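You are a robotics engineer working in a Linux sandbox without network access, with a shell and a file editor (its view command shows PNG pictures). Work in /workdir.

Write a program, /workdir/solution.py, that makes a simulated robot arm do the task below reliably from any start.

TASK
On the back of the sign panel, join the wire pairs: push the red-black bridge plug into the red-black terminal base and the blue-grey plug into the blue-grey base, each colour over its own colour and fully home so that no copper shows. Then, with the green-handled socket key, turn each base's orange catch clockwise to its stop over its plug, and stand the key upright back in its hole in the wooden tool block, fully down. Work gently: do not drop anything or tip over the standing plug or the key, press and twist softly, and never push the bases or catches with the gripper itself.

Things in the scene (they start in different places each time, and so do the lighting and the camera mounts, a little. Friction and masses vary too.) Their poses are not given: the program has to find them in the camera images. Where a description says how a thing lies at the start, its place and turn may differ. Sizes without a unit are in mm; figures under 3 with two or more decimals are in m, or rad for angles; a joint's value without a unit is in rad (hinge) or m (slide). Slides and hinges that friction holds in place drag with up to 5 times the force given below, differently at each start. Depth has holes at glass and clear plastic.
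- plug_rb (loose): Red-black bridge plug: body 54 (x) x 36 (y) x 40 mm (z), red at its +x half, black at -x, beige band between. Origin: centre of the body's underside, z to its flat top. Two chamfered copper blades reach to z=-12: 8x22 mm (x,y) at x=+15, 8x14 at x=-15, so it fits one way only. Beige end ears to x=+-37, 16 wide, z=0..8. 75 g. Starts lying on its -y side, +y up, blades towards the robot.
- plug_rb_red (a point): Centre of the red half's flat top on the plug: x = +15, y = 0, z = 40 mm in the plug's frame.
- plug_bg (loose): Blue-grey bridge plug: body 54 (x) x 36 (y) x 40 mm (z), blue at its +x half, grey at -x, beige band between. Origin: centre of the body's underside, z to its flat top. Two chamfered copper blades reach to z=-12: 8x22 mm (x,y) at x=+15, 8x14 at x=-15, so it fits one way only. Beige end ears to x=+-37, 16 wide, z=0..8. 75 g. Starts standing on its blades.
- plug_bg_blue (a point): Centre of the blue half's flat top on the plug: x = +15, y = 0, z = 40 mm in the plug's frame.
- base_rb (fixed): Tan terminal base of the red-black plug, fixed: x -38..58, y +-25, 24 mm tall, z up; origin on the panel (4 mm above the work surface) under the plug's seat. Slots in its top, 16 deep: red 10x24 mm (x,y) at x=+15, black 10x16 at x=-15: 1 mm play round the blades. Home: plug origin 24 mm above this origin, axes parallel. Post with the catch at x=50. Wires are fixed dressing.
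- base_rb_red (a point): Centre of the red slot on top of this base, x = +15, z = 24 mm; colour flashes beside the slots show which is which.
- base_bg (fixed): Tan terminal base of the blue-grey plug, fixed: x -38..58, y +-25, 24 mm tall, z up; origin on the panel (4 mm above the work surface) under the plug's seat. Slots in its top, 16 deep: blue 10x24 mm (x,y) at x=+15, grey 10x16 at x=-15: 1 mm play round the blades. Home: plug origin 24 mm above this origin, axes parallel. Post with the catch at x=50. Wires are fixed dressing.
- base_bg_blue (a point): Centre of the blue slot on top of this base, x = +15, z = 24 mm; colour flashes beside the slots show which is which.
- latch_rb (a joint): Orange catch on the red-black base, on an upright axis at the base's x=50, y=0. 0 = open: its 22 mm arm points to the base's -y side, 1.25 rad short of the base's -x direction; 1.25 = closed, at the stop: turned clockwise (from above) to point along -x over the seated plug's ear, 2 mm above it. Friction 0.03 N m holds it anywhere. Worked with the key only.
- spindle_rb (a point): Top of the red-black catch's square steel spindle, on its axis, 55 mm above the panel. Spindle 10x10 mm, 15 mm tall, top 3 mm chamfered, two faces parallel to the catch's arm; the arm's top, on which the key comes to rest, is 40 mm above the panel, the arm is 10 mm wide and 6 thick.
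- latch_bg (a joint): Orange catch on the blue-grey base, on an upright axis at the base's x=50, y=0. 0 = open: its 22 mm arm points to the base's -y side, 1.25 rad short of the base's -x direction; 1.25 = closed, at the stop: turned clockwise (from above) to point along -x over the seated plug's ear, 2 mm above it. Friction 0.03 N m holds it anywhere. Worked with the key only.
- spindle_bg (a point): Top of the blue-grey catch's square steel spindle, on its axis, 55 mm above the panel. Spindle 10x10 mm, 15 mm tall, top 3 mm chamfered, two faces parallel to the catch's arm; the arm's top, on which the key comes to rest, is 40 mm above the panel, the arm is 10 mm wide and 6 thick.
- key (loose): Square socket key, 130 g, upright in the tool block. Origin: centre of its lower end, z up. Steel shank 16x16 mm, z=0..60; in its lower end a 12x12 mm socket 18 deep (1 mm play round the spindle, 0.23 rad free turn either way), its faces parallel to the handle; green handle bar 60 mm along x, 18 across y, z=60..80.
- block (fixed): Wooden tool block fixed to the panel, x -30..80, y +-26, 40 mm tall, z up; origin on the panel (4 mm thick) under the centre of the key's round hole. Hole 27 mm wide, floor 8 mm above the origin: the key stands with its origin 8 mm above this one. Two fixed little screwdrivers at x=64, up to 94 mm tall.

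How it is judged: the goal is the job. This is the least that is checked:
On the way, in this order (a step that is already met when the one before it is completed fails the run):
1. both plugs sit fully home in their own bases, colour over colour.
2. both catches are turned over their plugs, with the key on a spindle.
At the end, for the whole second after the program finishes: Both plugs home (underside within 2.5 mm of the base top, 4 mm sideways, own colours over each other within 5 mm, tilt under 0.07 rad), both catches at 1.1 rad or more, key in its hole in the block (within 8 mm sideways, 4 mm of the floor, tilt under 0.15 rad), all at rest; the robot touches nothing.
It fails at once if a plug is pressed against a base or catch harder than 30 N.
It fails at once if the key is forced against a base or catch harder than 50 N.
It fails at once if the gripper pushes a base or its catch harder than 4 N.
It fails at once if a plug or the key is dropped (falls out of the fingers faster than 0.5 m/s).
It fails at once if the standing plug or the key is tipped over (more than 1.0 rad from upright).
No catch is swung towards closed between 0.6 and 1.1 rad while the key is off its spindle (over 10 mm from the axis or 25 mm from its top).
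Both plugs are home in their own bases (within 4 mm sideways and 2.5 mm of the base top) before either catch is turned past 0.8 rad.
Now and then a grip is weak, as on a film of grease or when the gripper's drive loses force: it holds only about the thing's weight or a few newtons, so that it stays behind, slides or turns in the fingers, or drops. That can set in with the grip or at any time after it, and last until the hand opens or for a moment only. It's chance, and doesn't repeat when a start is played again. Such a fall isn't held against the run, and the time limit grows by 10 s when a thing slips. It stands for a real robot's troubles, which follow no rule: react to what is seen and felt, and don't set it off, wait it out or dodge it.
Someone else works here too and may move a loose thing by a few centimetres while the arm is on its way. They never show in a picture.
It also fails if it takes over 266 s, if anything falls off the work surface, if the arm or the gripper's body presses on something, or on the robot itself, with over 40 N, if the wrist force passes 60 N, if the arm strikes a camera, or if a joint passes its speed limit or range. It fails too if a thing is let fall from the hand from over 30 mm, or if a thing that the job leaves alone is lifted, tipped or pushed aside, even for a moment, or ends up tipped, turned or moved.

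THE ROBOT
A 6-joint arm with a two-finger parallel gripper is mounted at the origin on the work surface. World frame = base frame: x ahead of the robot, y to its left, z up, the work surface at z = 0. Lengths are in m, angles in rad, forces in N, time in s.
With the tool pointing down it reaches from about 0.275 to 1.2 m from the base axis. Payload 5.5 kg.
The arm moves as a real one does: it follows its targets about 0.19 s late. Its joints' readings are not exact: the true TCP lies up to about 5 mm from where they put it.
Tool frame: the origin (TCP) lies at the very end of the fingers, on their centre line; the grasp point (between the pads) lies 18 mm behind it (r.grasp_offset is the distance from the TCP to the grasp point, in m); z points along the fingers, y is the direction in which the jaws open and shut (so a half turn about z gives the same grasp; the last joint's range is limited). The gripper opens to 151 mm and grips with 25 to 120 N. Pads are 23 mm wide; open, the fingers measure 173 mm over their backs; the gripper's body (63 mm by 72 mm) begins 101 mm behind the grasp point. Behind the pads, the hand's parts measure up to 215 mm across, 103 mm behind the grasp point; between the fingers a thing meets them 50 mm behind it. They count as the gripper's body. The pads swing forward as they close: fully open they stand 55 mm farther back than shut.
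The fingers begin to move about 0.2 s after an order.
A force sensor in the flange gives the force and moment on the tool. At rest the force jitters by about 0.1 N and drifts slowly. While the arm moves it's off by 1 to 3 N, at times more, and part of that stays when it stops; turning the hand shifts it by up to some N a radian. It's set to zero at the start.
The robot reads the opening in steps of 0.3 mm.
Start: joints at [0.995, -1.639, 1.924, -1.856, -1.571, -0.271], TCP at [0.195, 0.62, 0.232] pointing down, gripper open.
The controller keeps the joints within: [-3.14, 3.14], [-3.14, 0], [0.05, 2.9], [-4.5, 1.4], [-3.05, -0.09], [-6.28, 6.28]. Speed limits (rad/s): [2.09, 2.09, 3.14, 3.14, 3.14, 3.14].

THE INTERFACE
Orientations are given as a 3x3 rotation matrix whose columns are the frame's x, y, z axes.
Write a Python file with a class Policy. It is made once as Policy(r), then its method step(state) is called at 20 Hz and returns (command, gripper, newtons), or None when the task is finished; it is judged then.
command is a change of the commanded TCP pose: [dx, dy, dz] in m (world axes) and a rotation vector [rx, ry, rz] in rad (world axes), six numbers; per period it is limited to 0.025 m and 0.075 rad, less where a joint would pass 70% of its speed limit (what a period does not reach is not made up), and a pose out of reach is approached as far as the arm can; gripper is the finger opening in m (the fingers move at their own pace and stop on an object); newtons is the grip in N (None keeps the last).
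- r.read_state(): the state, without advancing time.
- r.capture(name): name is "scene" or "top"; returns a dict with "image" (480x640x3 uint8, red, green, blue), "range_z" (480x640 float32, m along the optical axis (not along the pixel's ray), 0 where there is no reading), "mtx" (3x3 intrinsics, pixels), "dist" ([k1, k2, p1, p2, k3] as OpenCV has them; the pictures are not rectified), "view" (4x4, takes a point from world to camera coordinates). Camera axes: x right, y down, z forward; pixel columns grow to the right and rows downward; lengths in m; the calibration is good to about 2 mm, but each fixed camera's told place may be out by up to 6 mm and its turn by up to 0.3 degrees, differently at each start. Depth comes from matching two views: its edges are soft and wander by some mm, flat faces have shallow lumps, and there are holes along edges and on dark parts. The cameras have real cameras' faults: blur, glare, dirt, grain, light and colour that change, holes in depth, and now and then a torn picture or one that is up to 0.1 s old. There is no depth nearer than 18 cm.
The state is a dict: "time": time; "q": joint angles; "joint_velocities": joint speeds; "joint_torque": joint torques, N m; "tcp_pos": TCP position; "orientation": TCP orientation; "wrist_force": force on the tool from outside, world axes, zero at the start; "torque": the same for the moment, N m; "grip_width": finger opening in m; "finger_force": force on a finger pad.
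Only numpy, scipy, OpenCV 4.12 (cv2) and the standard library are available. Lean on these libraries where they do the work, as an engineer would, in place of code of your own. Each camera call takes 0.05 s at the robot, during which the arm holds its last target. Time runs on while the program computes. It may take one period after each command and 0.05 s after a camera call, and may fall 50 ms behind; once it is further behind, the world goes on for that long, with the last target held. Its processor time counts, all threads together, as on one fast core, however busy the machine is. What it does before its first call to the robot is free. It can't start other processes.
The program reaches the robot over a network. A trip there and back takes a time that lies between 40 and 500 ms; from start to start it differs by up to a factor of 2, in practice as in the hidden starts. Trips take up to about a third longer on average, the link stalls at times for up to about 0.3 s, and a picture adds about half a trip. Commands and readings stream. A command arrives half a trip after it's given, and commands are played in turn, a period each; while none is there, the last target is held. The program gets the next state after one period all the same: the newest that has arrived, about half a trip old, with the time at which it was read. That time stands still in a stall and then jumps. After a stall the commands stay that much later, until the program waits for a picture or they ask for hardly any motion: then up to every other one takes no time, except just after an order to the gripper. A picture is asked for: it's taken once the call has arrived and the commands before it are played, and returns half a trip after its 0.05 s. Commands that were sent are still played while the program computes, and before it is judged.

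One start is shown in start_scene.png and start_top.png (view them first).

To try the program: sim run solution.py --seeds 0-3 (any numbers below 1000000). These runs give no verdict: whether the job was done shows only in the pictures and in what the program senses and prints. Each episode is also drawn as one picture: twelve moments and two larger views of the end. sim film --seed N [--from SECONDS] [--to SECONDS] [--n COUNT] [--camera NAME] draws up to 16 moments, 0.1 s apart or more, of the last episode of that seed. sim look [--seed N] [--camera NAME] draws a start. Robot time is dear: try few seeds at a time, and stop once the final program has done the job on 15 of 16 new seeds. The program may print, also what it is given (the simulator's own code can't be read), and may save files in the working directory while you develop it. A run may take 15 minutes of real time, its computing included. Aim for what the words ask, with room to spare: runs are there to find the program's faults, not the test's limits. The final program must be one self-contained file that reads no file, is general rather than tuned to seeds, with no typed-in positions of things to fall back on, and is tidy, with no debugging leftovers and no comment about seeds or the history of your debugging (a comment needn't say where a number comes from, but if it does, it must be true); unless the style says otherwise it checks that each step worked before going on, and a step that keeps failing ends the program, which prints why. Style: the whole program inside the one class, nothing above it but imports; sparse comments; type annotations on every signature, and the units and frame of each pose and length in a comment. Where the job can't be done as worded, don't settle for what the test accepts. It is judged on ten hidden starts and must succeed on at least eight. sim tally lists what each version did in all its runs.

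View /workdir/start_scene.png

View /workdir/start_top.png

```bash
cd /workdir; ls -la; sim --help; sim run --help; sim look --help; sim film --help; nproc; python3 -c "import numpy,scipy,cv2;print(numpy.__version__,scipy.__version__,cv2.__version__)"; python3 -c "import matplotlib"
```

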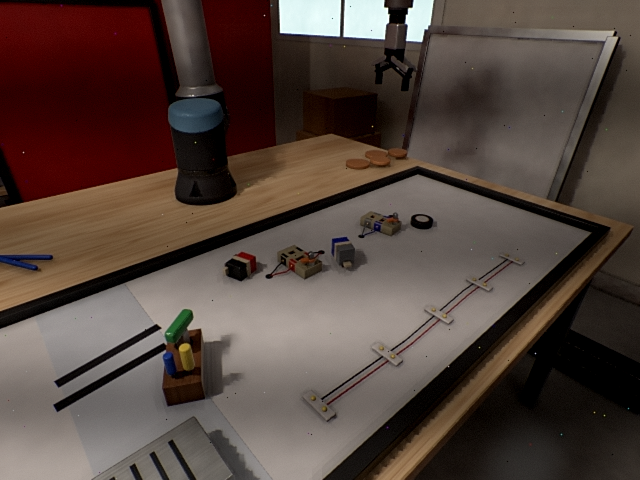

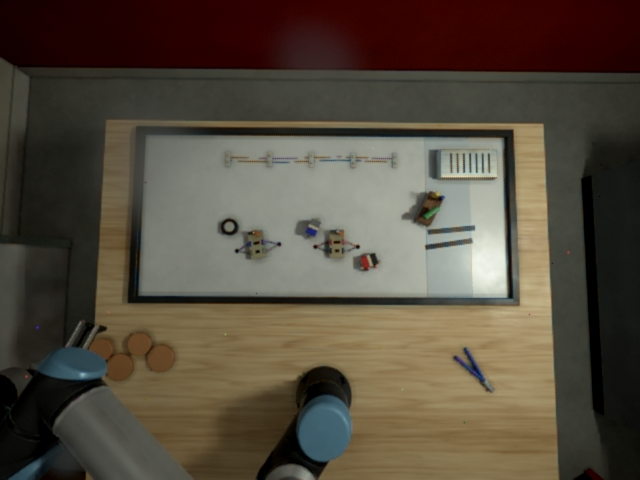

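```text
total 728
drwxr-xr-x  3 agent agent   4096 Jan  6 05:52 .
drwxr-xr-x 23 root  root    4096 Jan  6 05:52 ..
drwxr-xr-x  2 agent agent   4096 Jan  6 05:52 pics
-rw-r--r--  1 agent agent 414711 Jan  1  1970 start_scene.png
-rw-r--r--  1 agent agent 311852 Jan  1  1970 start_top.png
usage: sim [-h] {run,look,film,tally} ...

positional arguments:
  {run,look,film,tally}

options:
  -h, --help            show this help message and exit
usage: sim run [-h] [--seeds SEEDS] [--film] program

positional arguments:
  program

options:
  -h, --help     show this help message and exit
  --seeds SEEDS
  --film
usage: sim look [-h] [--seed SEED] [--camera CAMERA]

options:
  -h, --help       show this help message and exit
  --seed SEED
  --camera CAMERA
usage: sim film [-h] [--seed SEED] [--from START] [--to STOP] [--n N]
                [--camera CAMERA]

options:
  -h, --help       show this help message and exit
  --seed SEED
  --from START
  --to STOP
  --n N
  --camera CAMERA
4
2.3.5 1.16.1 4.12.0
Traceback (most recent call last):
  File "<string>", line 1, in <module>
    import matplotlib
ModuleNotFoundError: No module named 'matplotlib'
```

```bash
cd /workdir; mkdir -p d; cat > probe0.py <<'E'
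import numpy as np, pickle, time, os
class Policy:
    def __init__(s,r):
        s.r=r; s.n=0
        print([a for a in dir(r) if not a.startswith('_')], r.grasp_offset)
    def step(s,st):
        print(st)
        caps=[]
        for i in range(4):
            for c in ('scene','top'):
                caps.append((c,s.r.capture(c))); print(s.r.read_state()['time'])
        k=len(os.listdir('/workdir/d'))
        pickle.dump(caps,open('/workdir/d/c%d_%d.pkl'%(k,os.getpid()),'wb'))
        for c,d in caps[:2]: print(c,d['mtx'],d['dist'],np.linalg.inv(d['view']))
        return None
E
sim run probe0.py --seeds 0-1; ls -la d pics
```

```text
seed 0: ran (3.75 s)
  peaks (forces smoothed over 0.04 s; joint_speed as a share of its limit): {'wrist_N': 0.03, 'joint_speed': 0.0}
  printed:
    ['PlanningError', 'capture', 'grasp_offset', 'read_state'] 0.018
    {'time': 0.0, 'q': array([ 0.99499614, -1.63870189,  1.9242072 , -1.85629858, -1.57080192,
           -0.27101012]), 'joint_velocities': array([ 6.00050117e-04, -4.35372007e-04, -8.12776663e-04, -1.38431679e-03,
           -1.56714090e-04, -1.58436341e-05]), 'joint_torque': array([ 3.38087051e-03, -4.05625692e+01, -4.71433339e+01, -4.52610582e+00,
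           -2.20163579e-02,  2.10847626e-03]), 'tcp_pos': array([0.19507707, 0.6200481 , 0.23200707]), 'orientation': array([[ 3.00092921e-01,  9.53909974e-01,  3.02510911e-06],
           [ 9.53909974e-01, -3.00092921e-01, -5.61654536e-06],
           [-4.44986481e-06,  4.57116725e-06, -1.00000000e+00]]), 'wrist_force': array([0., 0., 0.]), 'torque': array([-3.46508573e-05, -4.87548632e-04,  2.94923238e-04]), 'finger_force': 0.0, 'grip_width': 0.150864}
    0.225
    0.5333
    0.8333
    1.1417
    1.45
    1.7583
    2.0667
    2.3667
    scene [[390.7    0.   324.14]
     [  0.   390.15 242.49]
     [  0.     0.     1.  ]] [-0.05513  0.06234 -0.00062  0.00087 -0.02063] [[ 0.68259721  0.38359374 -0.62202644  1.0622891 ]
     [ 0.73078988 -0.35516839  0.582925   -0.4811122 ]
     [ 0.00268225 -0.85247361 -0.52276338  0.4929673 ]
     [ 0.          0.          0.          1.        ]]
    top [[346.98         0.         322.05333333]
     [  0.         346.98       235.42      ]
     [  0.           0.           1.        ]] [0. 0. 0. 0. 0.] [[-0.00734131 -0.994383    0.1055867   0.44004451]
     [-0.99997106  0.00708974 -0.00275771 -0.01052131]
     [ 0.00199364 -0.10560389 -0.99440628  1.20186961]
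     [ 0.          0.          0.          1.        ]]
seed 1: ran (4.35 s)
  peaks (forces smoothed over 0.04 s; joint_speed as a share of its limit): {'wrist_N': 0.03, 'joint_speed': 0.0}
  printed:
    ['PlanningError', 'capture', 'grasp_offset', 'read_state'] 0.018
    {'time': 0.0, 'q': array([ 0.99500081, -1.6386976 ,  1.92420068, -1.85630323, -1.5708006 ,
           -0.27099776]), 'joint_velocities': array([-0.00037523,  0.00025213, -0.00060477, -0.00085605,  0.00255717,
            0.00121473]), 'joint_torque': array([ 4.41709360e-03, -4.05688352e+01, -4.71409689e+01, -4.52539619e+00,
           -1.67359956e-02,  4.64693944e-03]), 'tcp_pos': array([0.19507685, 0.62005411, 0.2320093 ]), 'orientation': array([[ 3.00100256e-01,  9.53907666e-01,  5.66810421e-06],
           [ 9.53907666e-01, -3.00100256e-01,  8.79873730e-07],
           [ 2.54031782e-06,  5.14279772e-06, -1.00000000e+00]]), 'wrist_force': array([0., 0., 0.]), 'torque': array([0.00565097, 0.00376709, 0.00212935]), 'finger_force': 0.0, 'grip_width': 0.150864}
    0.2667
    0.6583
    1.0417
    1.4167
    1.7917
    2.175
    2.5583
    2.9417
    scene [[390.7    0.   324.14]
     [  0.   390.15 242.49]
     [  0.     0.     1.  ]] [-0.05513  0.06234 -0.00062  0.00087 -0.02063] [[ 0.69993654  0.34845195 -0.6234341   1.06508252]
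     [ 0.71415367 -0.33099741  0.61678622 -0.50252597]
     [ 0.00856529 -0.87693897 -0.48052542  0.45459273]
     [ 0.          0.          0.          1.        ]]
    top [[346.98         0.         322.05333333]
     [  0.         346.98       235.42      ]
     [  0.           0.           1.        ]] [0. 0. 0. 0. 0.] [[-2.00688344e-02 -9.93167857e-01  1.14955863e-01  4.22538489e-01]
     [-9.99793913e-01  2.02877367e-02  7.34451738e-04  5.12363139e-05]
     [-3.06162815e-03 -1.14917433e-01 -9.93370329e-01  1.22292901e+00]
     [ 0.00000000e+00  0.00000000e+00  0.00000000e+00  1.00000000e+00]]
2 run
d:
total 33616
drwxr-xr-x 2 agent agent     4096 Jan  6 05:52 .
drwxr-xr-x 4 agent agent     4096 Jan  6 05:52 ..
-rw-r--r-- 1 agent agent 17206998 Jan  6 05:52 c0_871.pkl
-rw-r--r-- 1 agent agent 17206998 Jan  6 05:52 c1_870.pkl

pics:
total 8
drwxr-xr-x 2 agent agent 4096 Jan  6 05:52 .
drwxr-xr-x 4 agent agent 4096 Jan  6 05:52 ..
```

```bash
cd /workdir; sim run probe0.py --seeds 2-7 | grep -A0 "^seed"; ls d pics; cat > v0.py <<'E'
import pickle,glob,numpy as np,cv2
def load(f):
    caps=pickle.load(open(f,'rb'));return caps
def ortho(d,z,x0=0.25,x1=0.85,y0=-0.5,y1=0.5,res=0.001,img=None):
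    xs=np.arange(x1,x0,-res);ys=np.arange(y1,y0,-res)
    X,Y=np.meshgrid(xs,ys,indexing='ij');P=np.stack([X,Y,X*0+z],-1).reshape(-1,3)
    V=d['view'];uv,_=cv2.projectPoints(P,cv2.Rodrigues(V[:3,:3])[0],V[:3,3],d['mtx'],np.array(d['dist'],float))
    uv=uv.reshape(*X.shape,2).astype(np.float32)
    return cv2.remap(d['image'] if img is None else img,uv[...,0],uv[...,1],cv2.INTER_CUBIC)
if __name__=='__main__':
    fs=sorted(glob.glob('d/c*.pkl'))
    for c in (0,1):
        ims=[load(f)[c][1]['image'][...,::-1] for f in fs]
        if c==1: ims=[cv2.resize(i[90:330,160:480],None,fx=2,fy=2,interpolation=cv2.INTER_CUBIC) for i in ims]
        cv2.imwrite('o%d.png'%c,np.vstack([np.hstack(ims[i:i+3] if i<6 else ims[6:8]+[ims[0]*0]) for i in (0,3,6)]))
E
python3 v0.py
```

View /workdir/o0.png

View /workdir/o1.png

```text
seed 2: ran (3.78 s)
--
seed 3: ran (4.58 s)
--
seed 4: ran (4.16 s)
--
seed 5: ran (3.59 s)
--
seed 6: ran (4.17 s)
--
seed 7: ran (3.83 s)
d:
c0_871.pkl
c1_870.pkl
c2_1681.pkl
c3_1674.pkl
c4_1678.pkl
c5_1680.pkl
c6_3357.pkl
c7_3365.pkl

pics:
```

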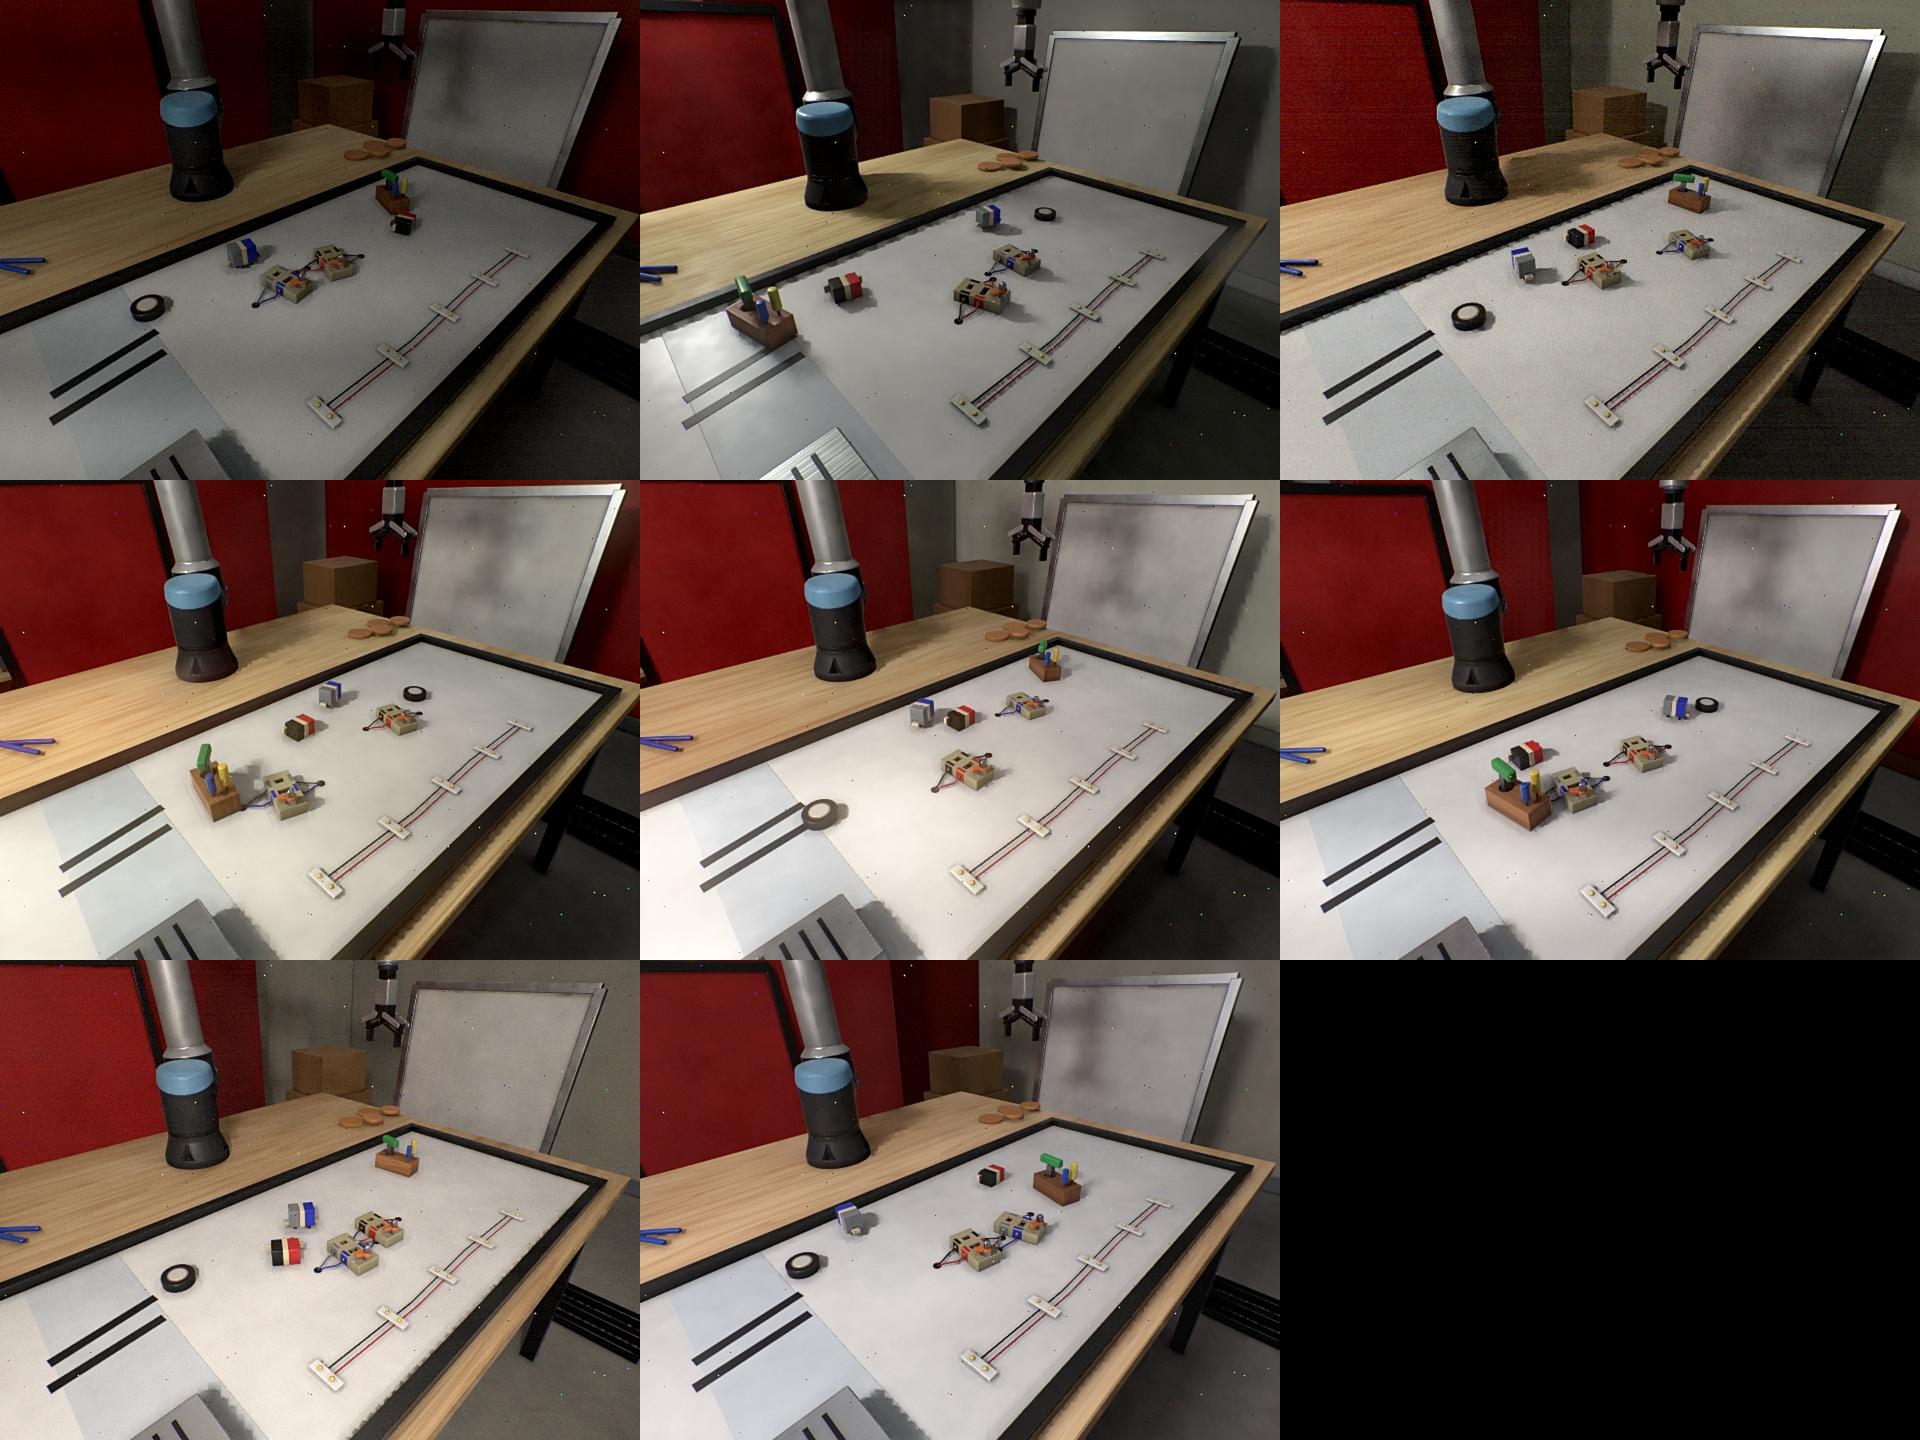

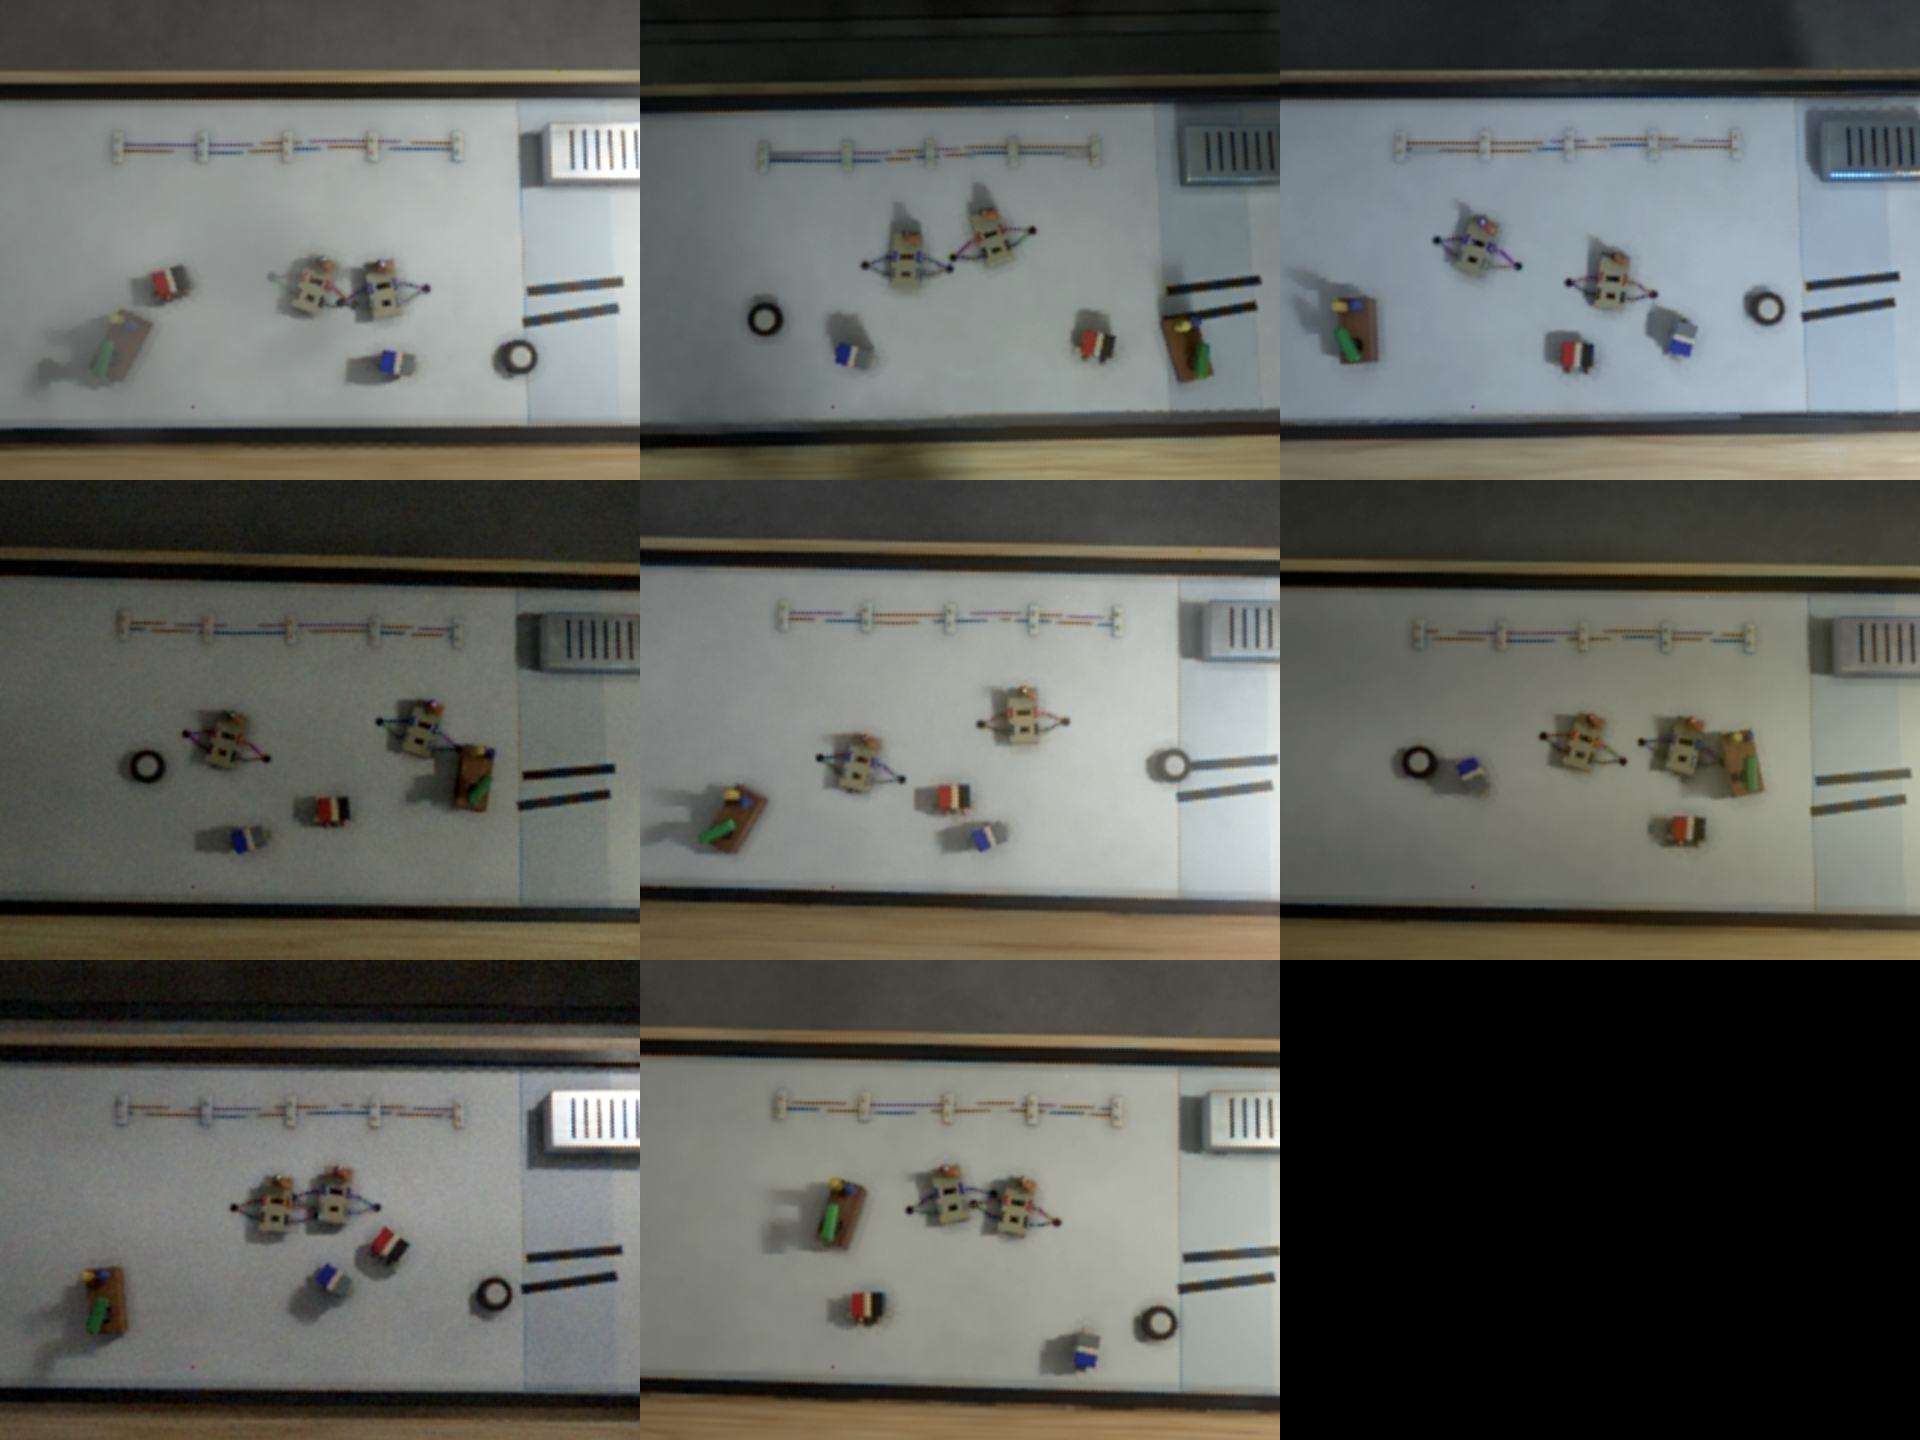

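```bash
cd /workdir; cat > v1.py <<'E'
from v0 import *
import sys
fs=sorted(glob.glob('d/c*.pkl'))
def cloud(d,Z):
    u,v=np.meshgrid(np.arange(640.),np.arange(480.))
    n=cv2.undistortPoints(np.stack([u,v],-1).reshape(-1,1,2),d['mtx'],np.array(d['dist'],float)).reshape(480,640,2)
    P=np.dstack([n*Z[...,None],Z]);T=np.linalg.inv(d['view'])
    return P@T[:3,:3].T+T[:3,3]
k=int(sys.argv[1]);caps=load(fs[k]);rows=[]
for c,box,f in ((0,(80,160,460,360),5),(1,(200,170,460,300),1900/260)):
    ds=[d for n,d in caps[c::2]]
    im=np.mean([d['image'] for d in ds],0)[...,::-1]
    im=np.clip(im*200/np.percentile(im[box[1]:box[3],box[0]:box[2]],90),0,255).astype(np.uint8)
    Z=ds[0]['range_z'];P=cloud(ds[0],Z)
    h=cv2.applyColorMap(np.clip((P[...,2]+0.01)/0.08*255,0,255).astype(np.uint8),cv2.COLORMAP_TURBO);h[Z==0]=0
    Zs=np.array([d['range_z'] for d in ds]);ok=(Zs>0).all(0)
    sl=np.s_[box[1]:box[3],box[0]:box[2]]
    print(np.median(Zs.std(0)[sl][ok[sl]]),np.percentile(P[...,2][sl][ok[sl]],[5,25,50,75,90]))
    cv2.imwrite('z%d.png'%c,np.vstack([cv2.resize(im[sl],None,fx=f,fy=f,interpolation=cv2.INTER_CUBIC),cv2.resize(h[sl],None,fx=f,fy=f,interpolation=cv2.INTER_NEAREST)]))
E
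python3 v1.py 1
```

View /workdir/z0.png

View /workdir/z1.png

```text
0.0019378369 [-0.00412217  0.00071458  0.00315622  0.00541253  0.01968032]
0.0024321605 [-3.97027422e-03 -5.43419289e-05  2.78559785e-03  5.93068213e-03
  1.03967002e-02]
```

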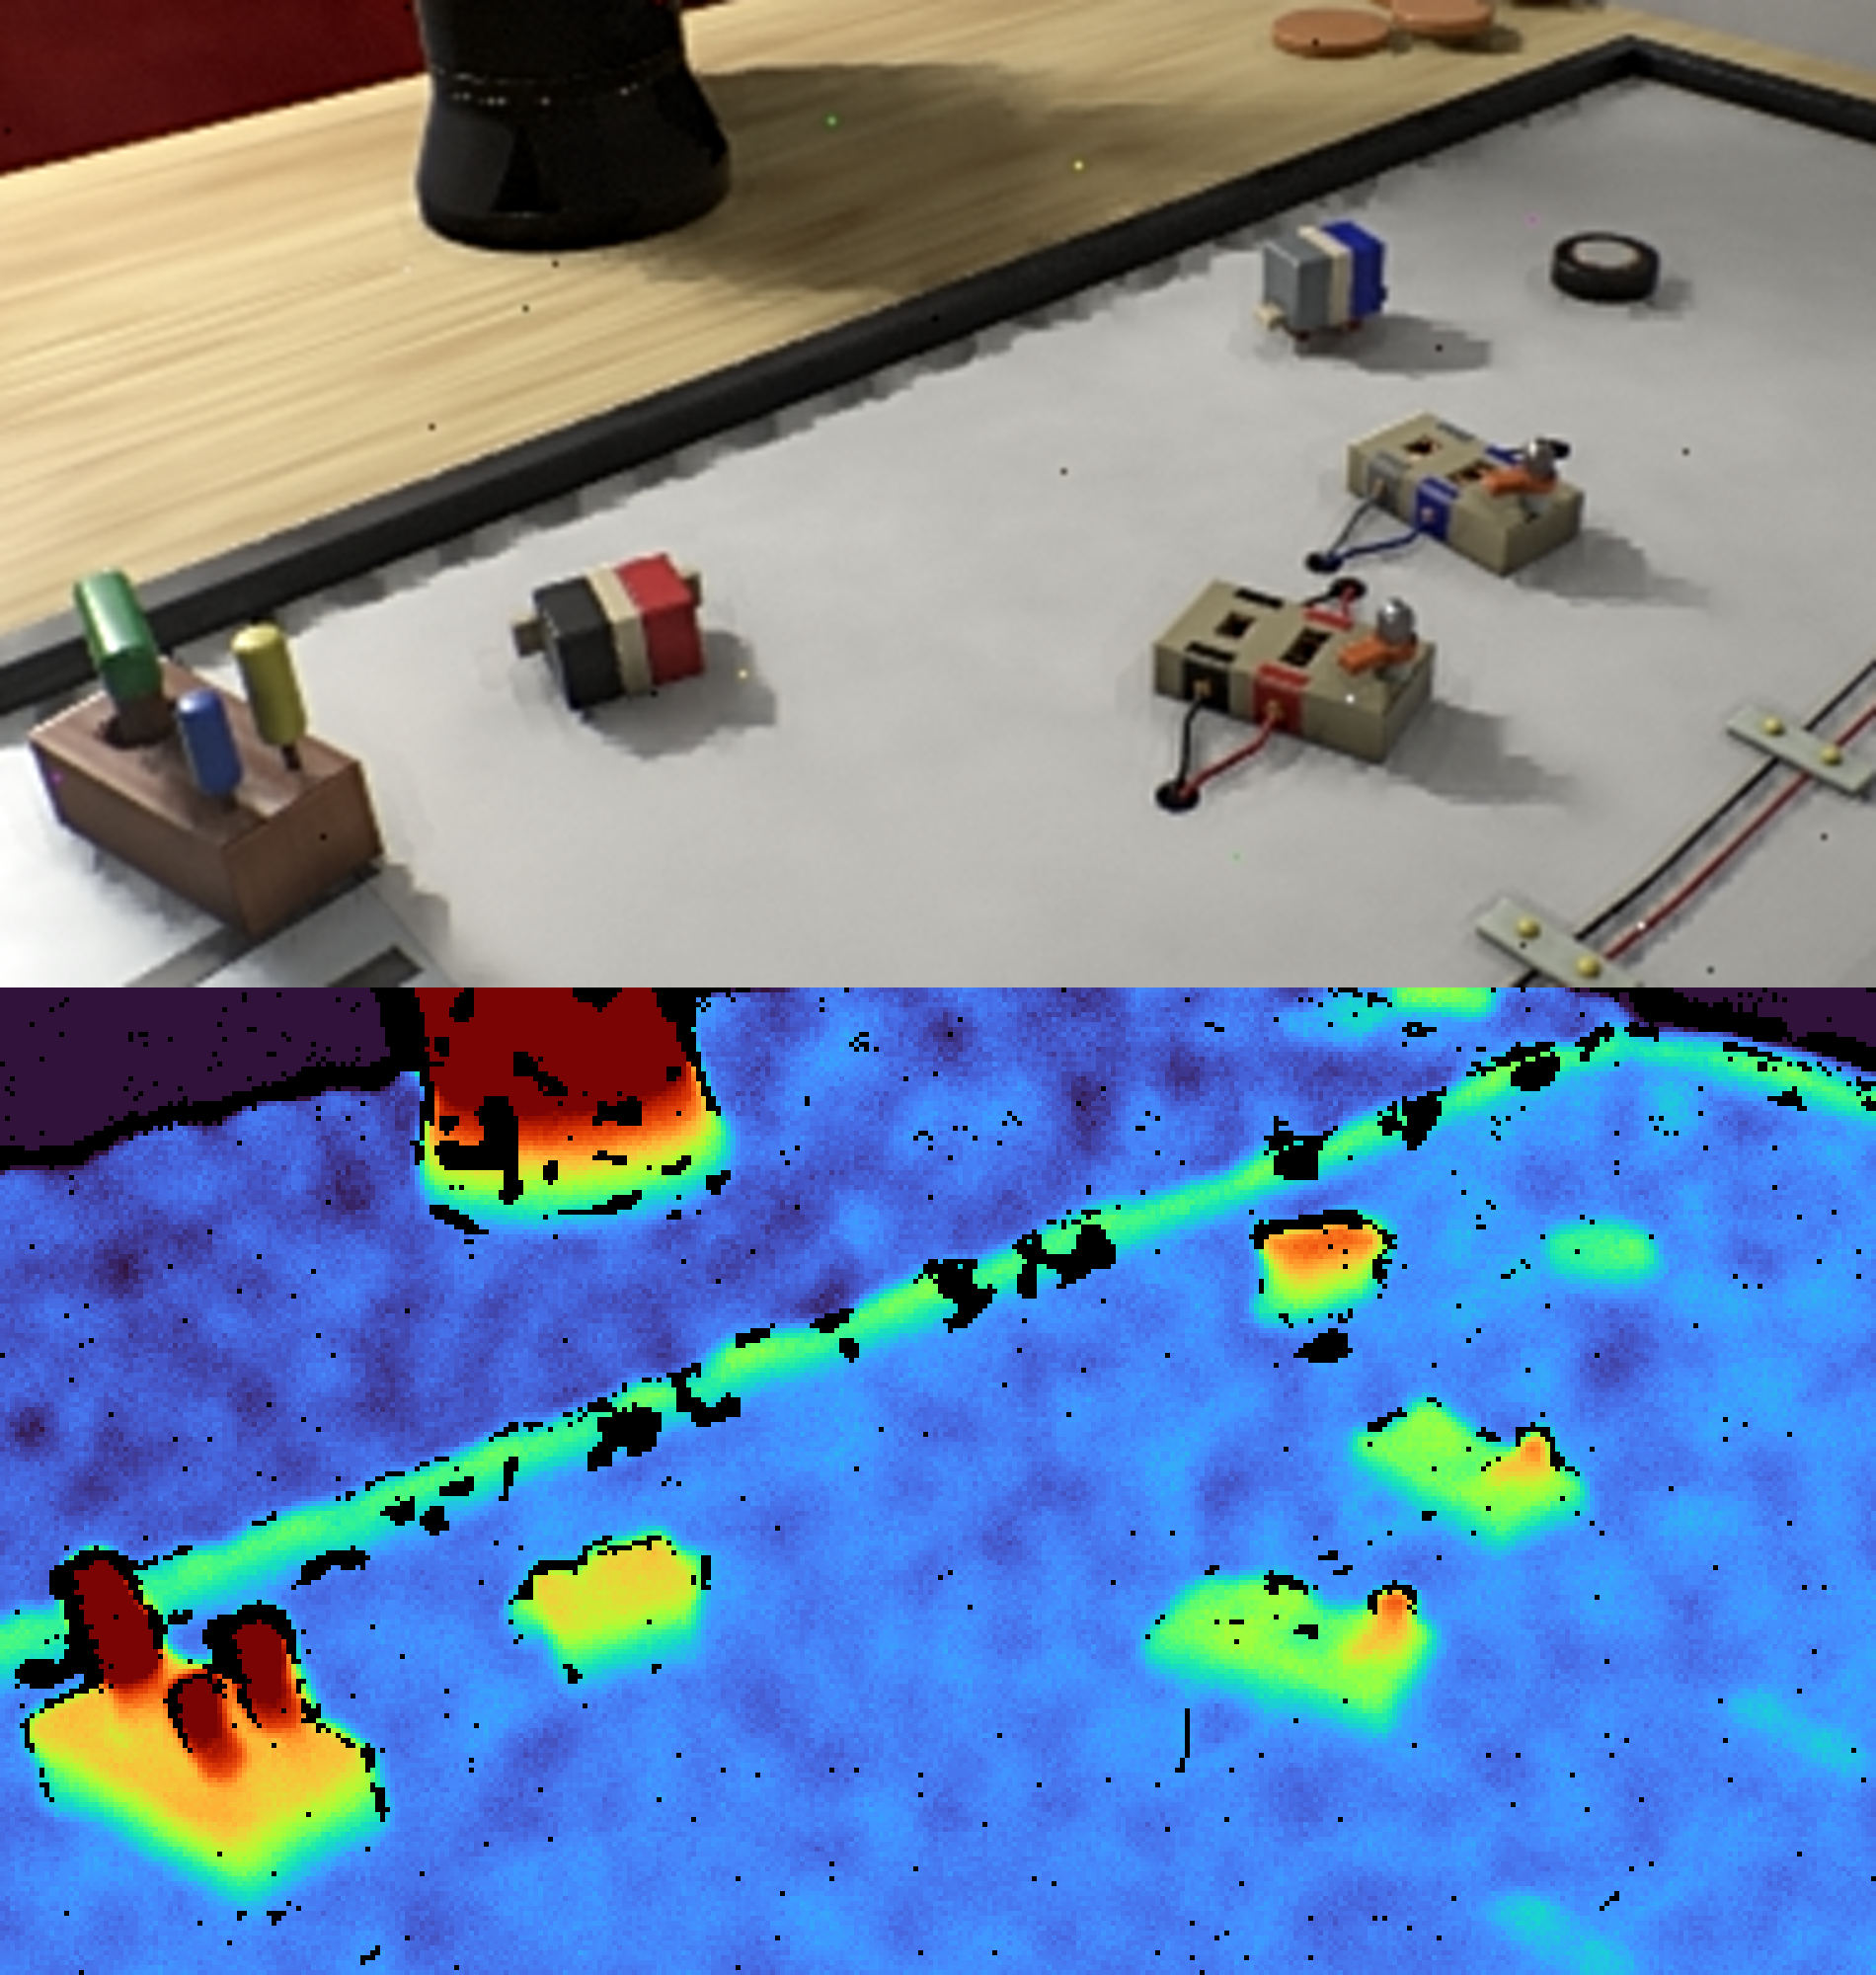

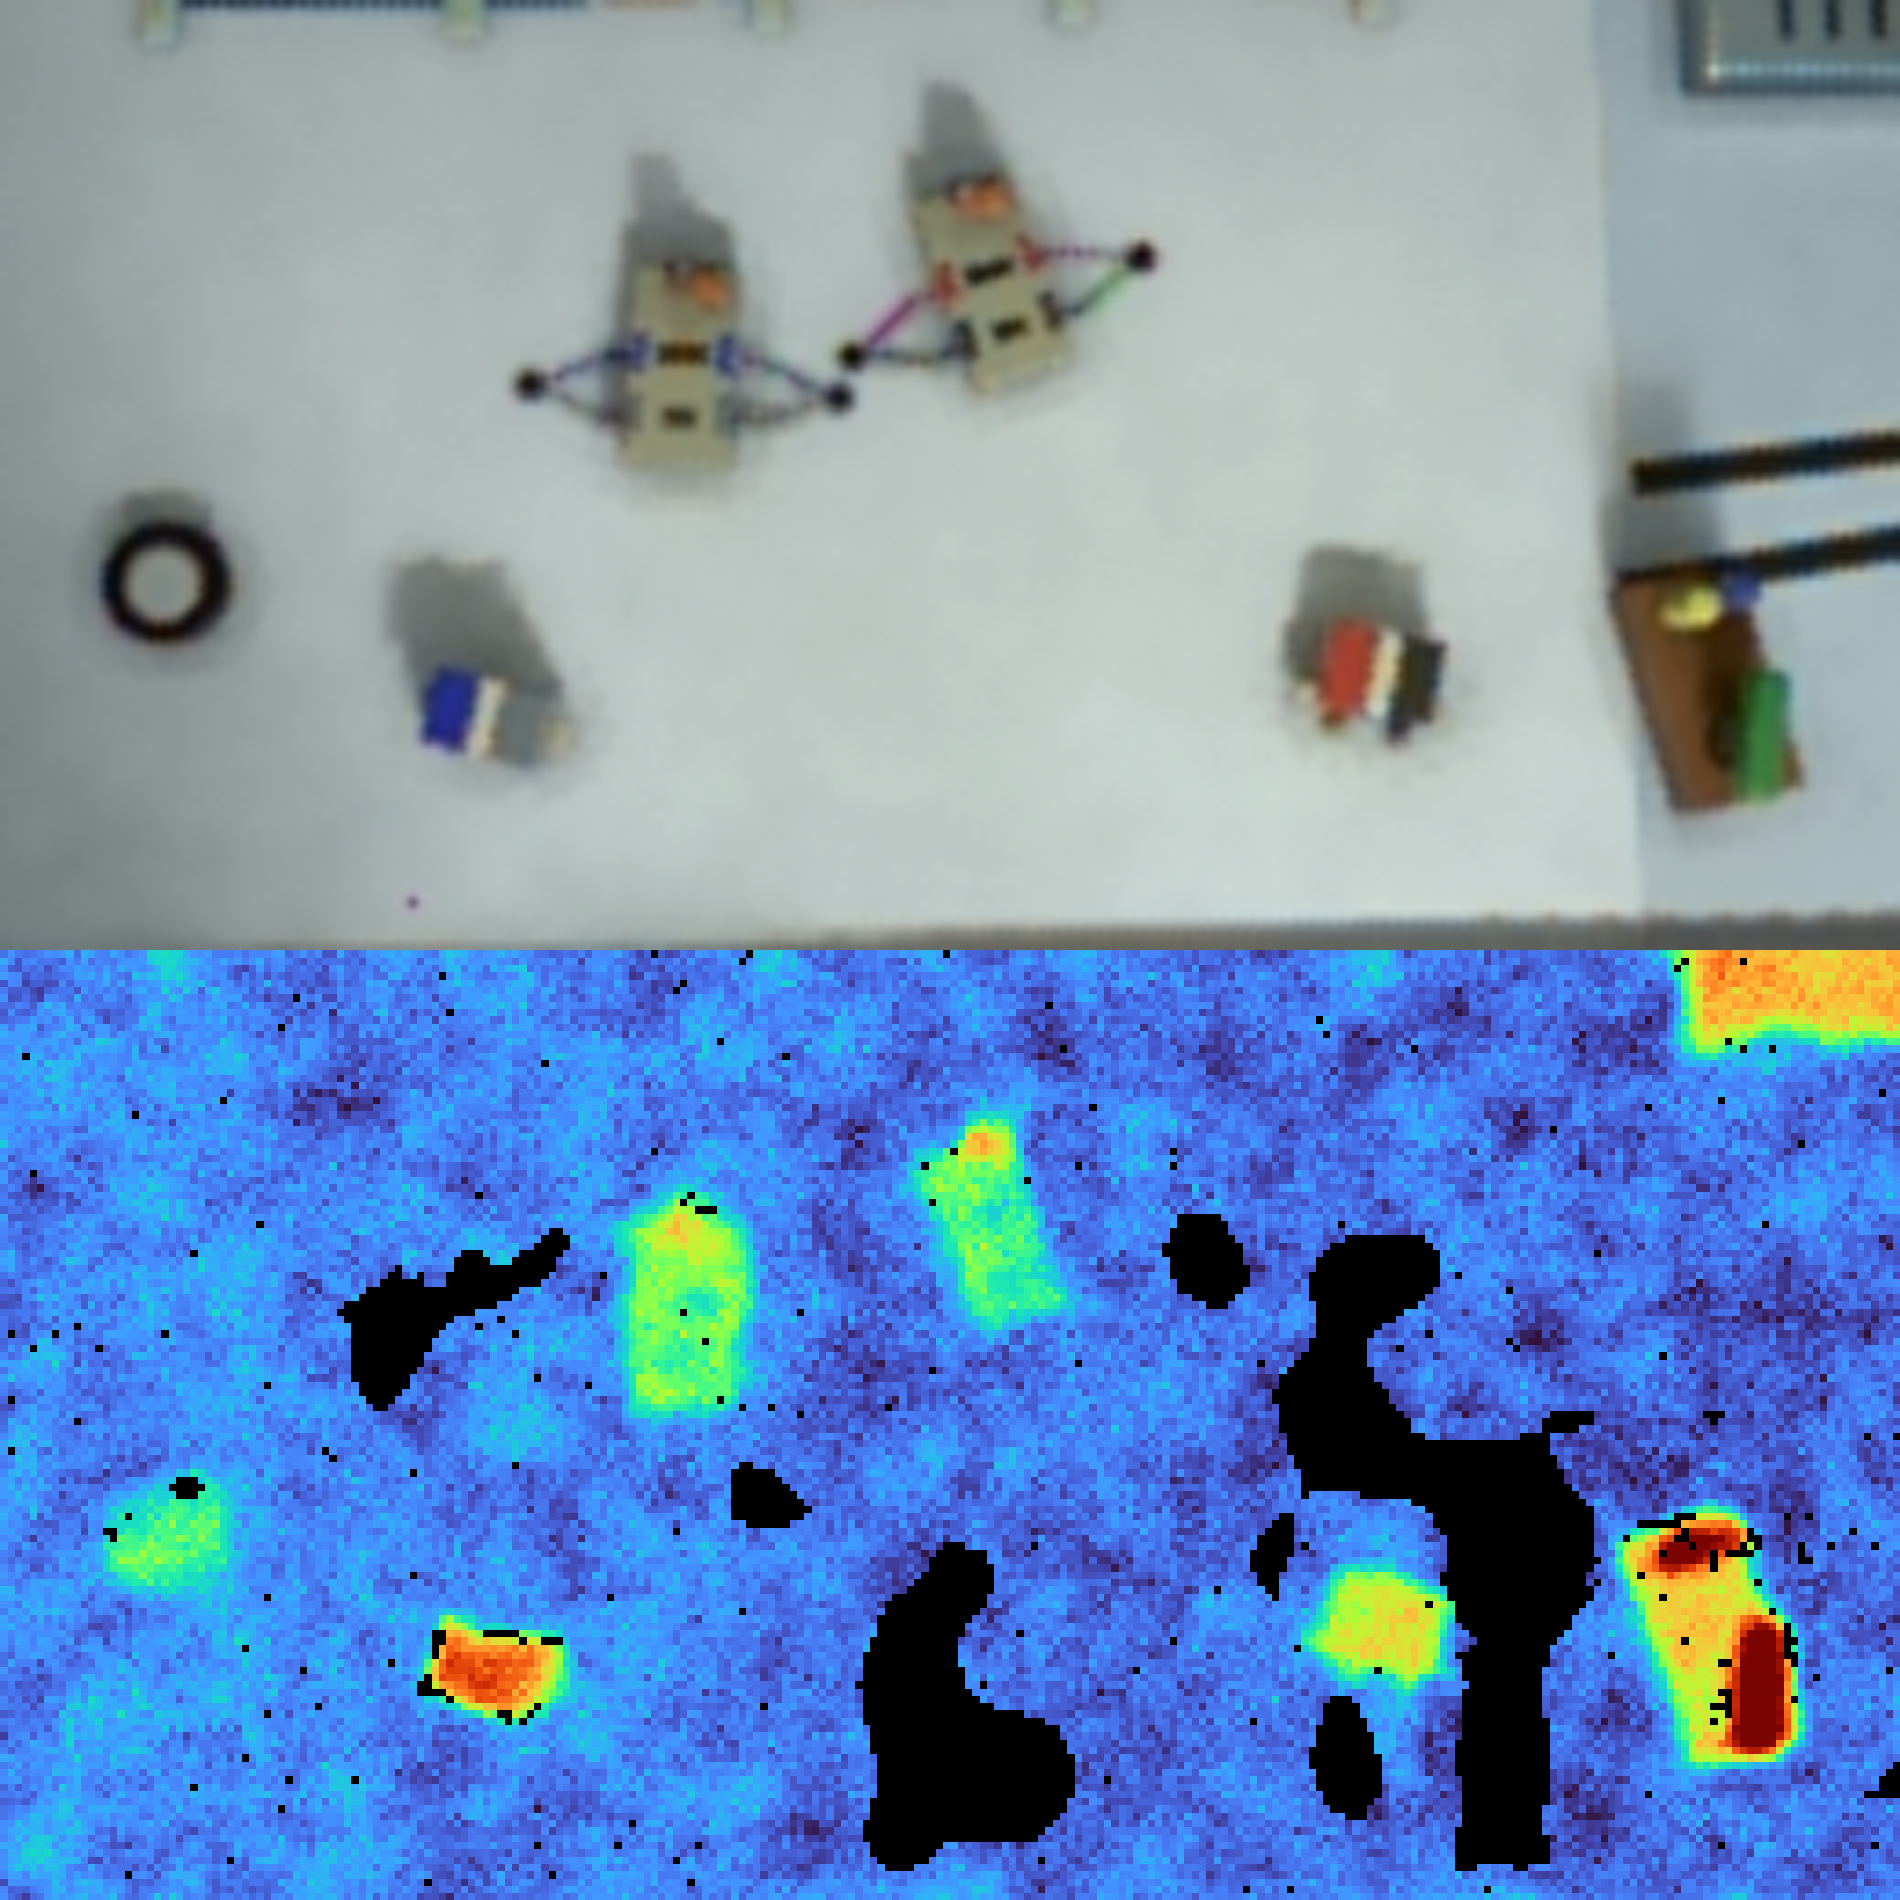

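```bash
cd /workdir; mkdir -p e; cat > probe1.py <<'E'
import numpy as np, pickle, time, os
from scipy.spatial.transform import Rotation as Rot
def down(yaw,tilt=0): return Rot.from_euler('z',yaw).as_matrix()@np.diag([1.,-1,-1])@Rot.from_euler('y',tilt).as_matrix()
class Policy:
    def __init__(s,r):
        s.r=r; s.g=None; s.w=0.15; s.log=[]; s.caps=[]; s.tag=''
    def step(s,st):
        s.st=st
        if s.g is None:
            s.p=st['tcp_pos'].copy(); s.R=st['orientation'].copy(); s.g=s.main()
        try: p,R=next(s.g)
        except StopIteration:
            pickle.dump((s.log,s.caps),open('/workdir/e/p1.pkl','wb')); return None
        c=np.r_[p-s.p,Rot.from_matrix(R@s.R.T).as_rotvec()]; s.p=p.copy(); s.R=R
        s.log.append(dict(st,cp=p.copy(),cR=R,w=s.w,tag=s.tag))
        return c,s.w,40
    def wait(s,t):
        for i in range(int(t*20)): yield s.p,s.R
    def move(s,p,R,v=0.25):
        p=np.array(p,float);p0=s.p.copy();R0=s.R;rv=Rot.from_matrix(R@R0.T).as_rotvec()
        n=int(20*1.5*max(np.linalg.norm(p-p0)/v,np.linalg.norm(rv)/1.0,0.3))
        for i in range(1,n+1):
            a=i/n;a=a*a*(3-2*a)
            yield p0+a*(p-p0),Rot.from_rotvec(a*rv).as_matrix()@R0
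    def cap(s):
        yield from s.wait(1.0)
        s.caps.append((s.st,[s.r.capture(c) for c in ('scene','scene','top')]))
        print(s.st['time'],(s.st['tcp_pos']-s.p).round(5),s.st['grip_width'],s.st['wrist_force'].round(2),s.st['torque'].round(3))
    def touch(s):
        yield from s.wait(0.8)
        f0=s.st['wrist_force'].copy()
        while s.st['wrist_force'][2]-f0[2]<2 and s.p[2]>-0.03: yield s.p-[0,0,0.0002],s.R
        yield from s.wait(1.0)
        print('touch',s.st['grip_width'],s.p,s.st['tcp_pos'],s.st['wrist_force']-f0)
    def main(s):
        yield from s.cap()
        P=np.array([0.67,-0.2,0.06])
        yield from s.move(P+[0,0,0.15],down(0))
        yield from s.move(P,down(0))
        for w in (0.15,0.075,0.054,0.018):
            s.w=w; yield from s.wait(0.7); yield from s.cap()
        s.w=0.054
        for y in (0.9,0.9-np.pi/2):
            yield from s.move(P,down(y)); yield from s.cap()
        for y,t in ((np.pi/2,0.8),(0,0.8),(np.pi/2,-0.8)):
            yield from s.move(P+[0,0,0.04],down(y,t)); yield from s.cap()
        s.w=0.0
        yield from s.move(P,down(0))
        yield from s.move([.67,-.2,0.014],down(0)); s.tag='t0'
        yield from s.touch(); s.tag=''
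        yield from s.move([.67,-.2,0.014],down(0)); s.w=0.075; yield from s.wait(1.5)
        yield from s.move([.67,-.2,0.006],down(0));s.tag='t1'
        yield from s.touch(); s.tag=''
        yield from s.move([.67,-.2,0.1],down(0))
E
sim run probe1.py --seeds 0; ls pics
```

```text
seed 0: ran (57.32 s)
  peaks (forces smoothed over 0.04 s; joint_speed as a share of its limit): {'wrist_N': 41.87, 'joint_speed': 0.43}
  printed:
    0.9167 [-1.e-05  0.e+00  0.e+00] 0.149856 [0.08 0.12 0.15] [-0.008  0.002  0.001]
    10.0917 [-0.e+00  1.e-05  0.e+00] 0.149856 [ 7.26 -8.22  0.36] [-0.279 -0.285 -0.087]
    12.7167 [-0.e+00  1.e-05  1.e-05] 0.074928 [ 7.38 -8.   -0.14] [-0.276 -0.28  -0.091]
    15.35 [ 0.e+00  1.e-05 -0.e+00] 0.054096 [ 7.37 -8.36  0.35] [-0.276 -0.29  -0.089]
    17.975 [-0.e+00  1.e-05 -0.e+00] 0.018144 [ 7.29 -8.02  0.21] [-0.278 -0.28  -0.087]
    21.2083 [-0.  0.  0.] 0.054096 [ 3.08 -1.09 -0.06] [-0.039 -0.135 -0.017]
    25.4833 [-0.  0.  0.] 0.054096 [  6.02 -13.99   0.17] [-0.477 -0.242 -0.139]
    30.8667 [0.e+00 0.e+00 1.e-05] 0.054096 [-2.8  -2.    7.04] [-2.16   0.092  0.092]
    35.1833 [1.e-05 1.e-05 1.e-05] 0.054096 [ 5.39 -8.01  7.06] [-0.114  1.949 -0.269]
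    40.2583 [-0.e+00  1.e-05 -0.e+00] 0.054096 [-3.02 -3.41 -6.24] [ 2.346 -0.006 -0.035]
    touch 0.0 [ 0.67   -0.2     0.0046] [ 0.67016536 -0.20014576  0.00586398] [-18.21898243   8.61998733  36.65567646]
    touch 0.074928 [ 0.67   -0.2    -0.0048] [ 0.67018318 -0.20010908 -0.00359451] [-17.84792025   6.30269266  36.24227137]
seed 0 drawn, picture: /workdir/pics/film_9_0.png
1 run
film_9_0.png
```

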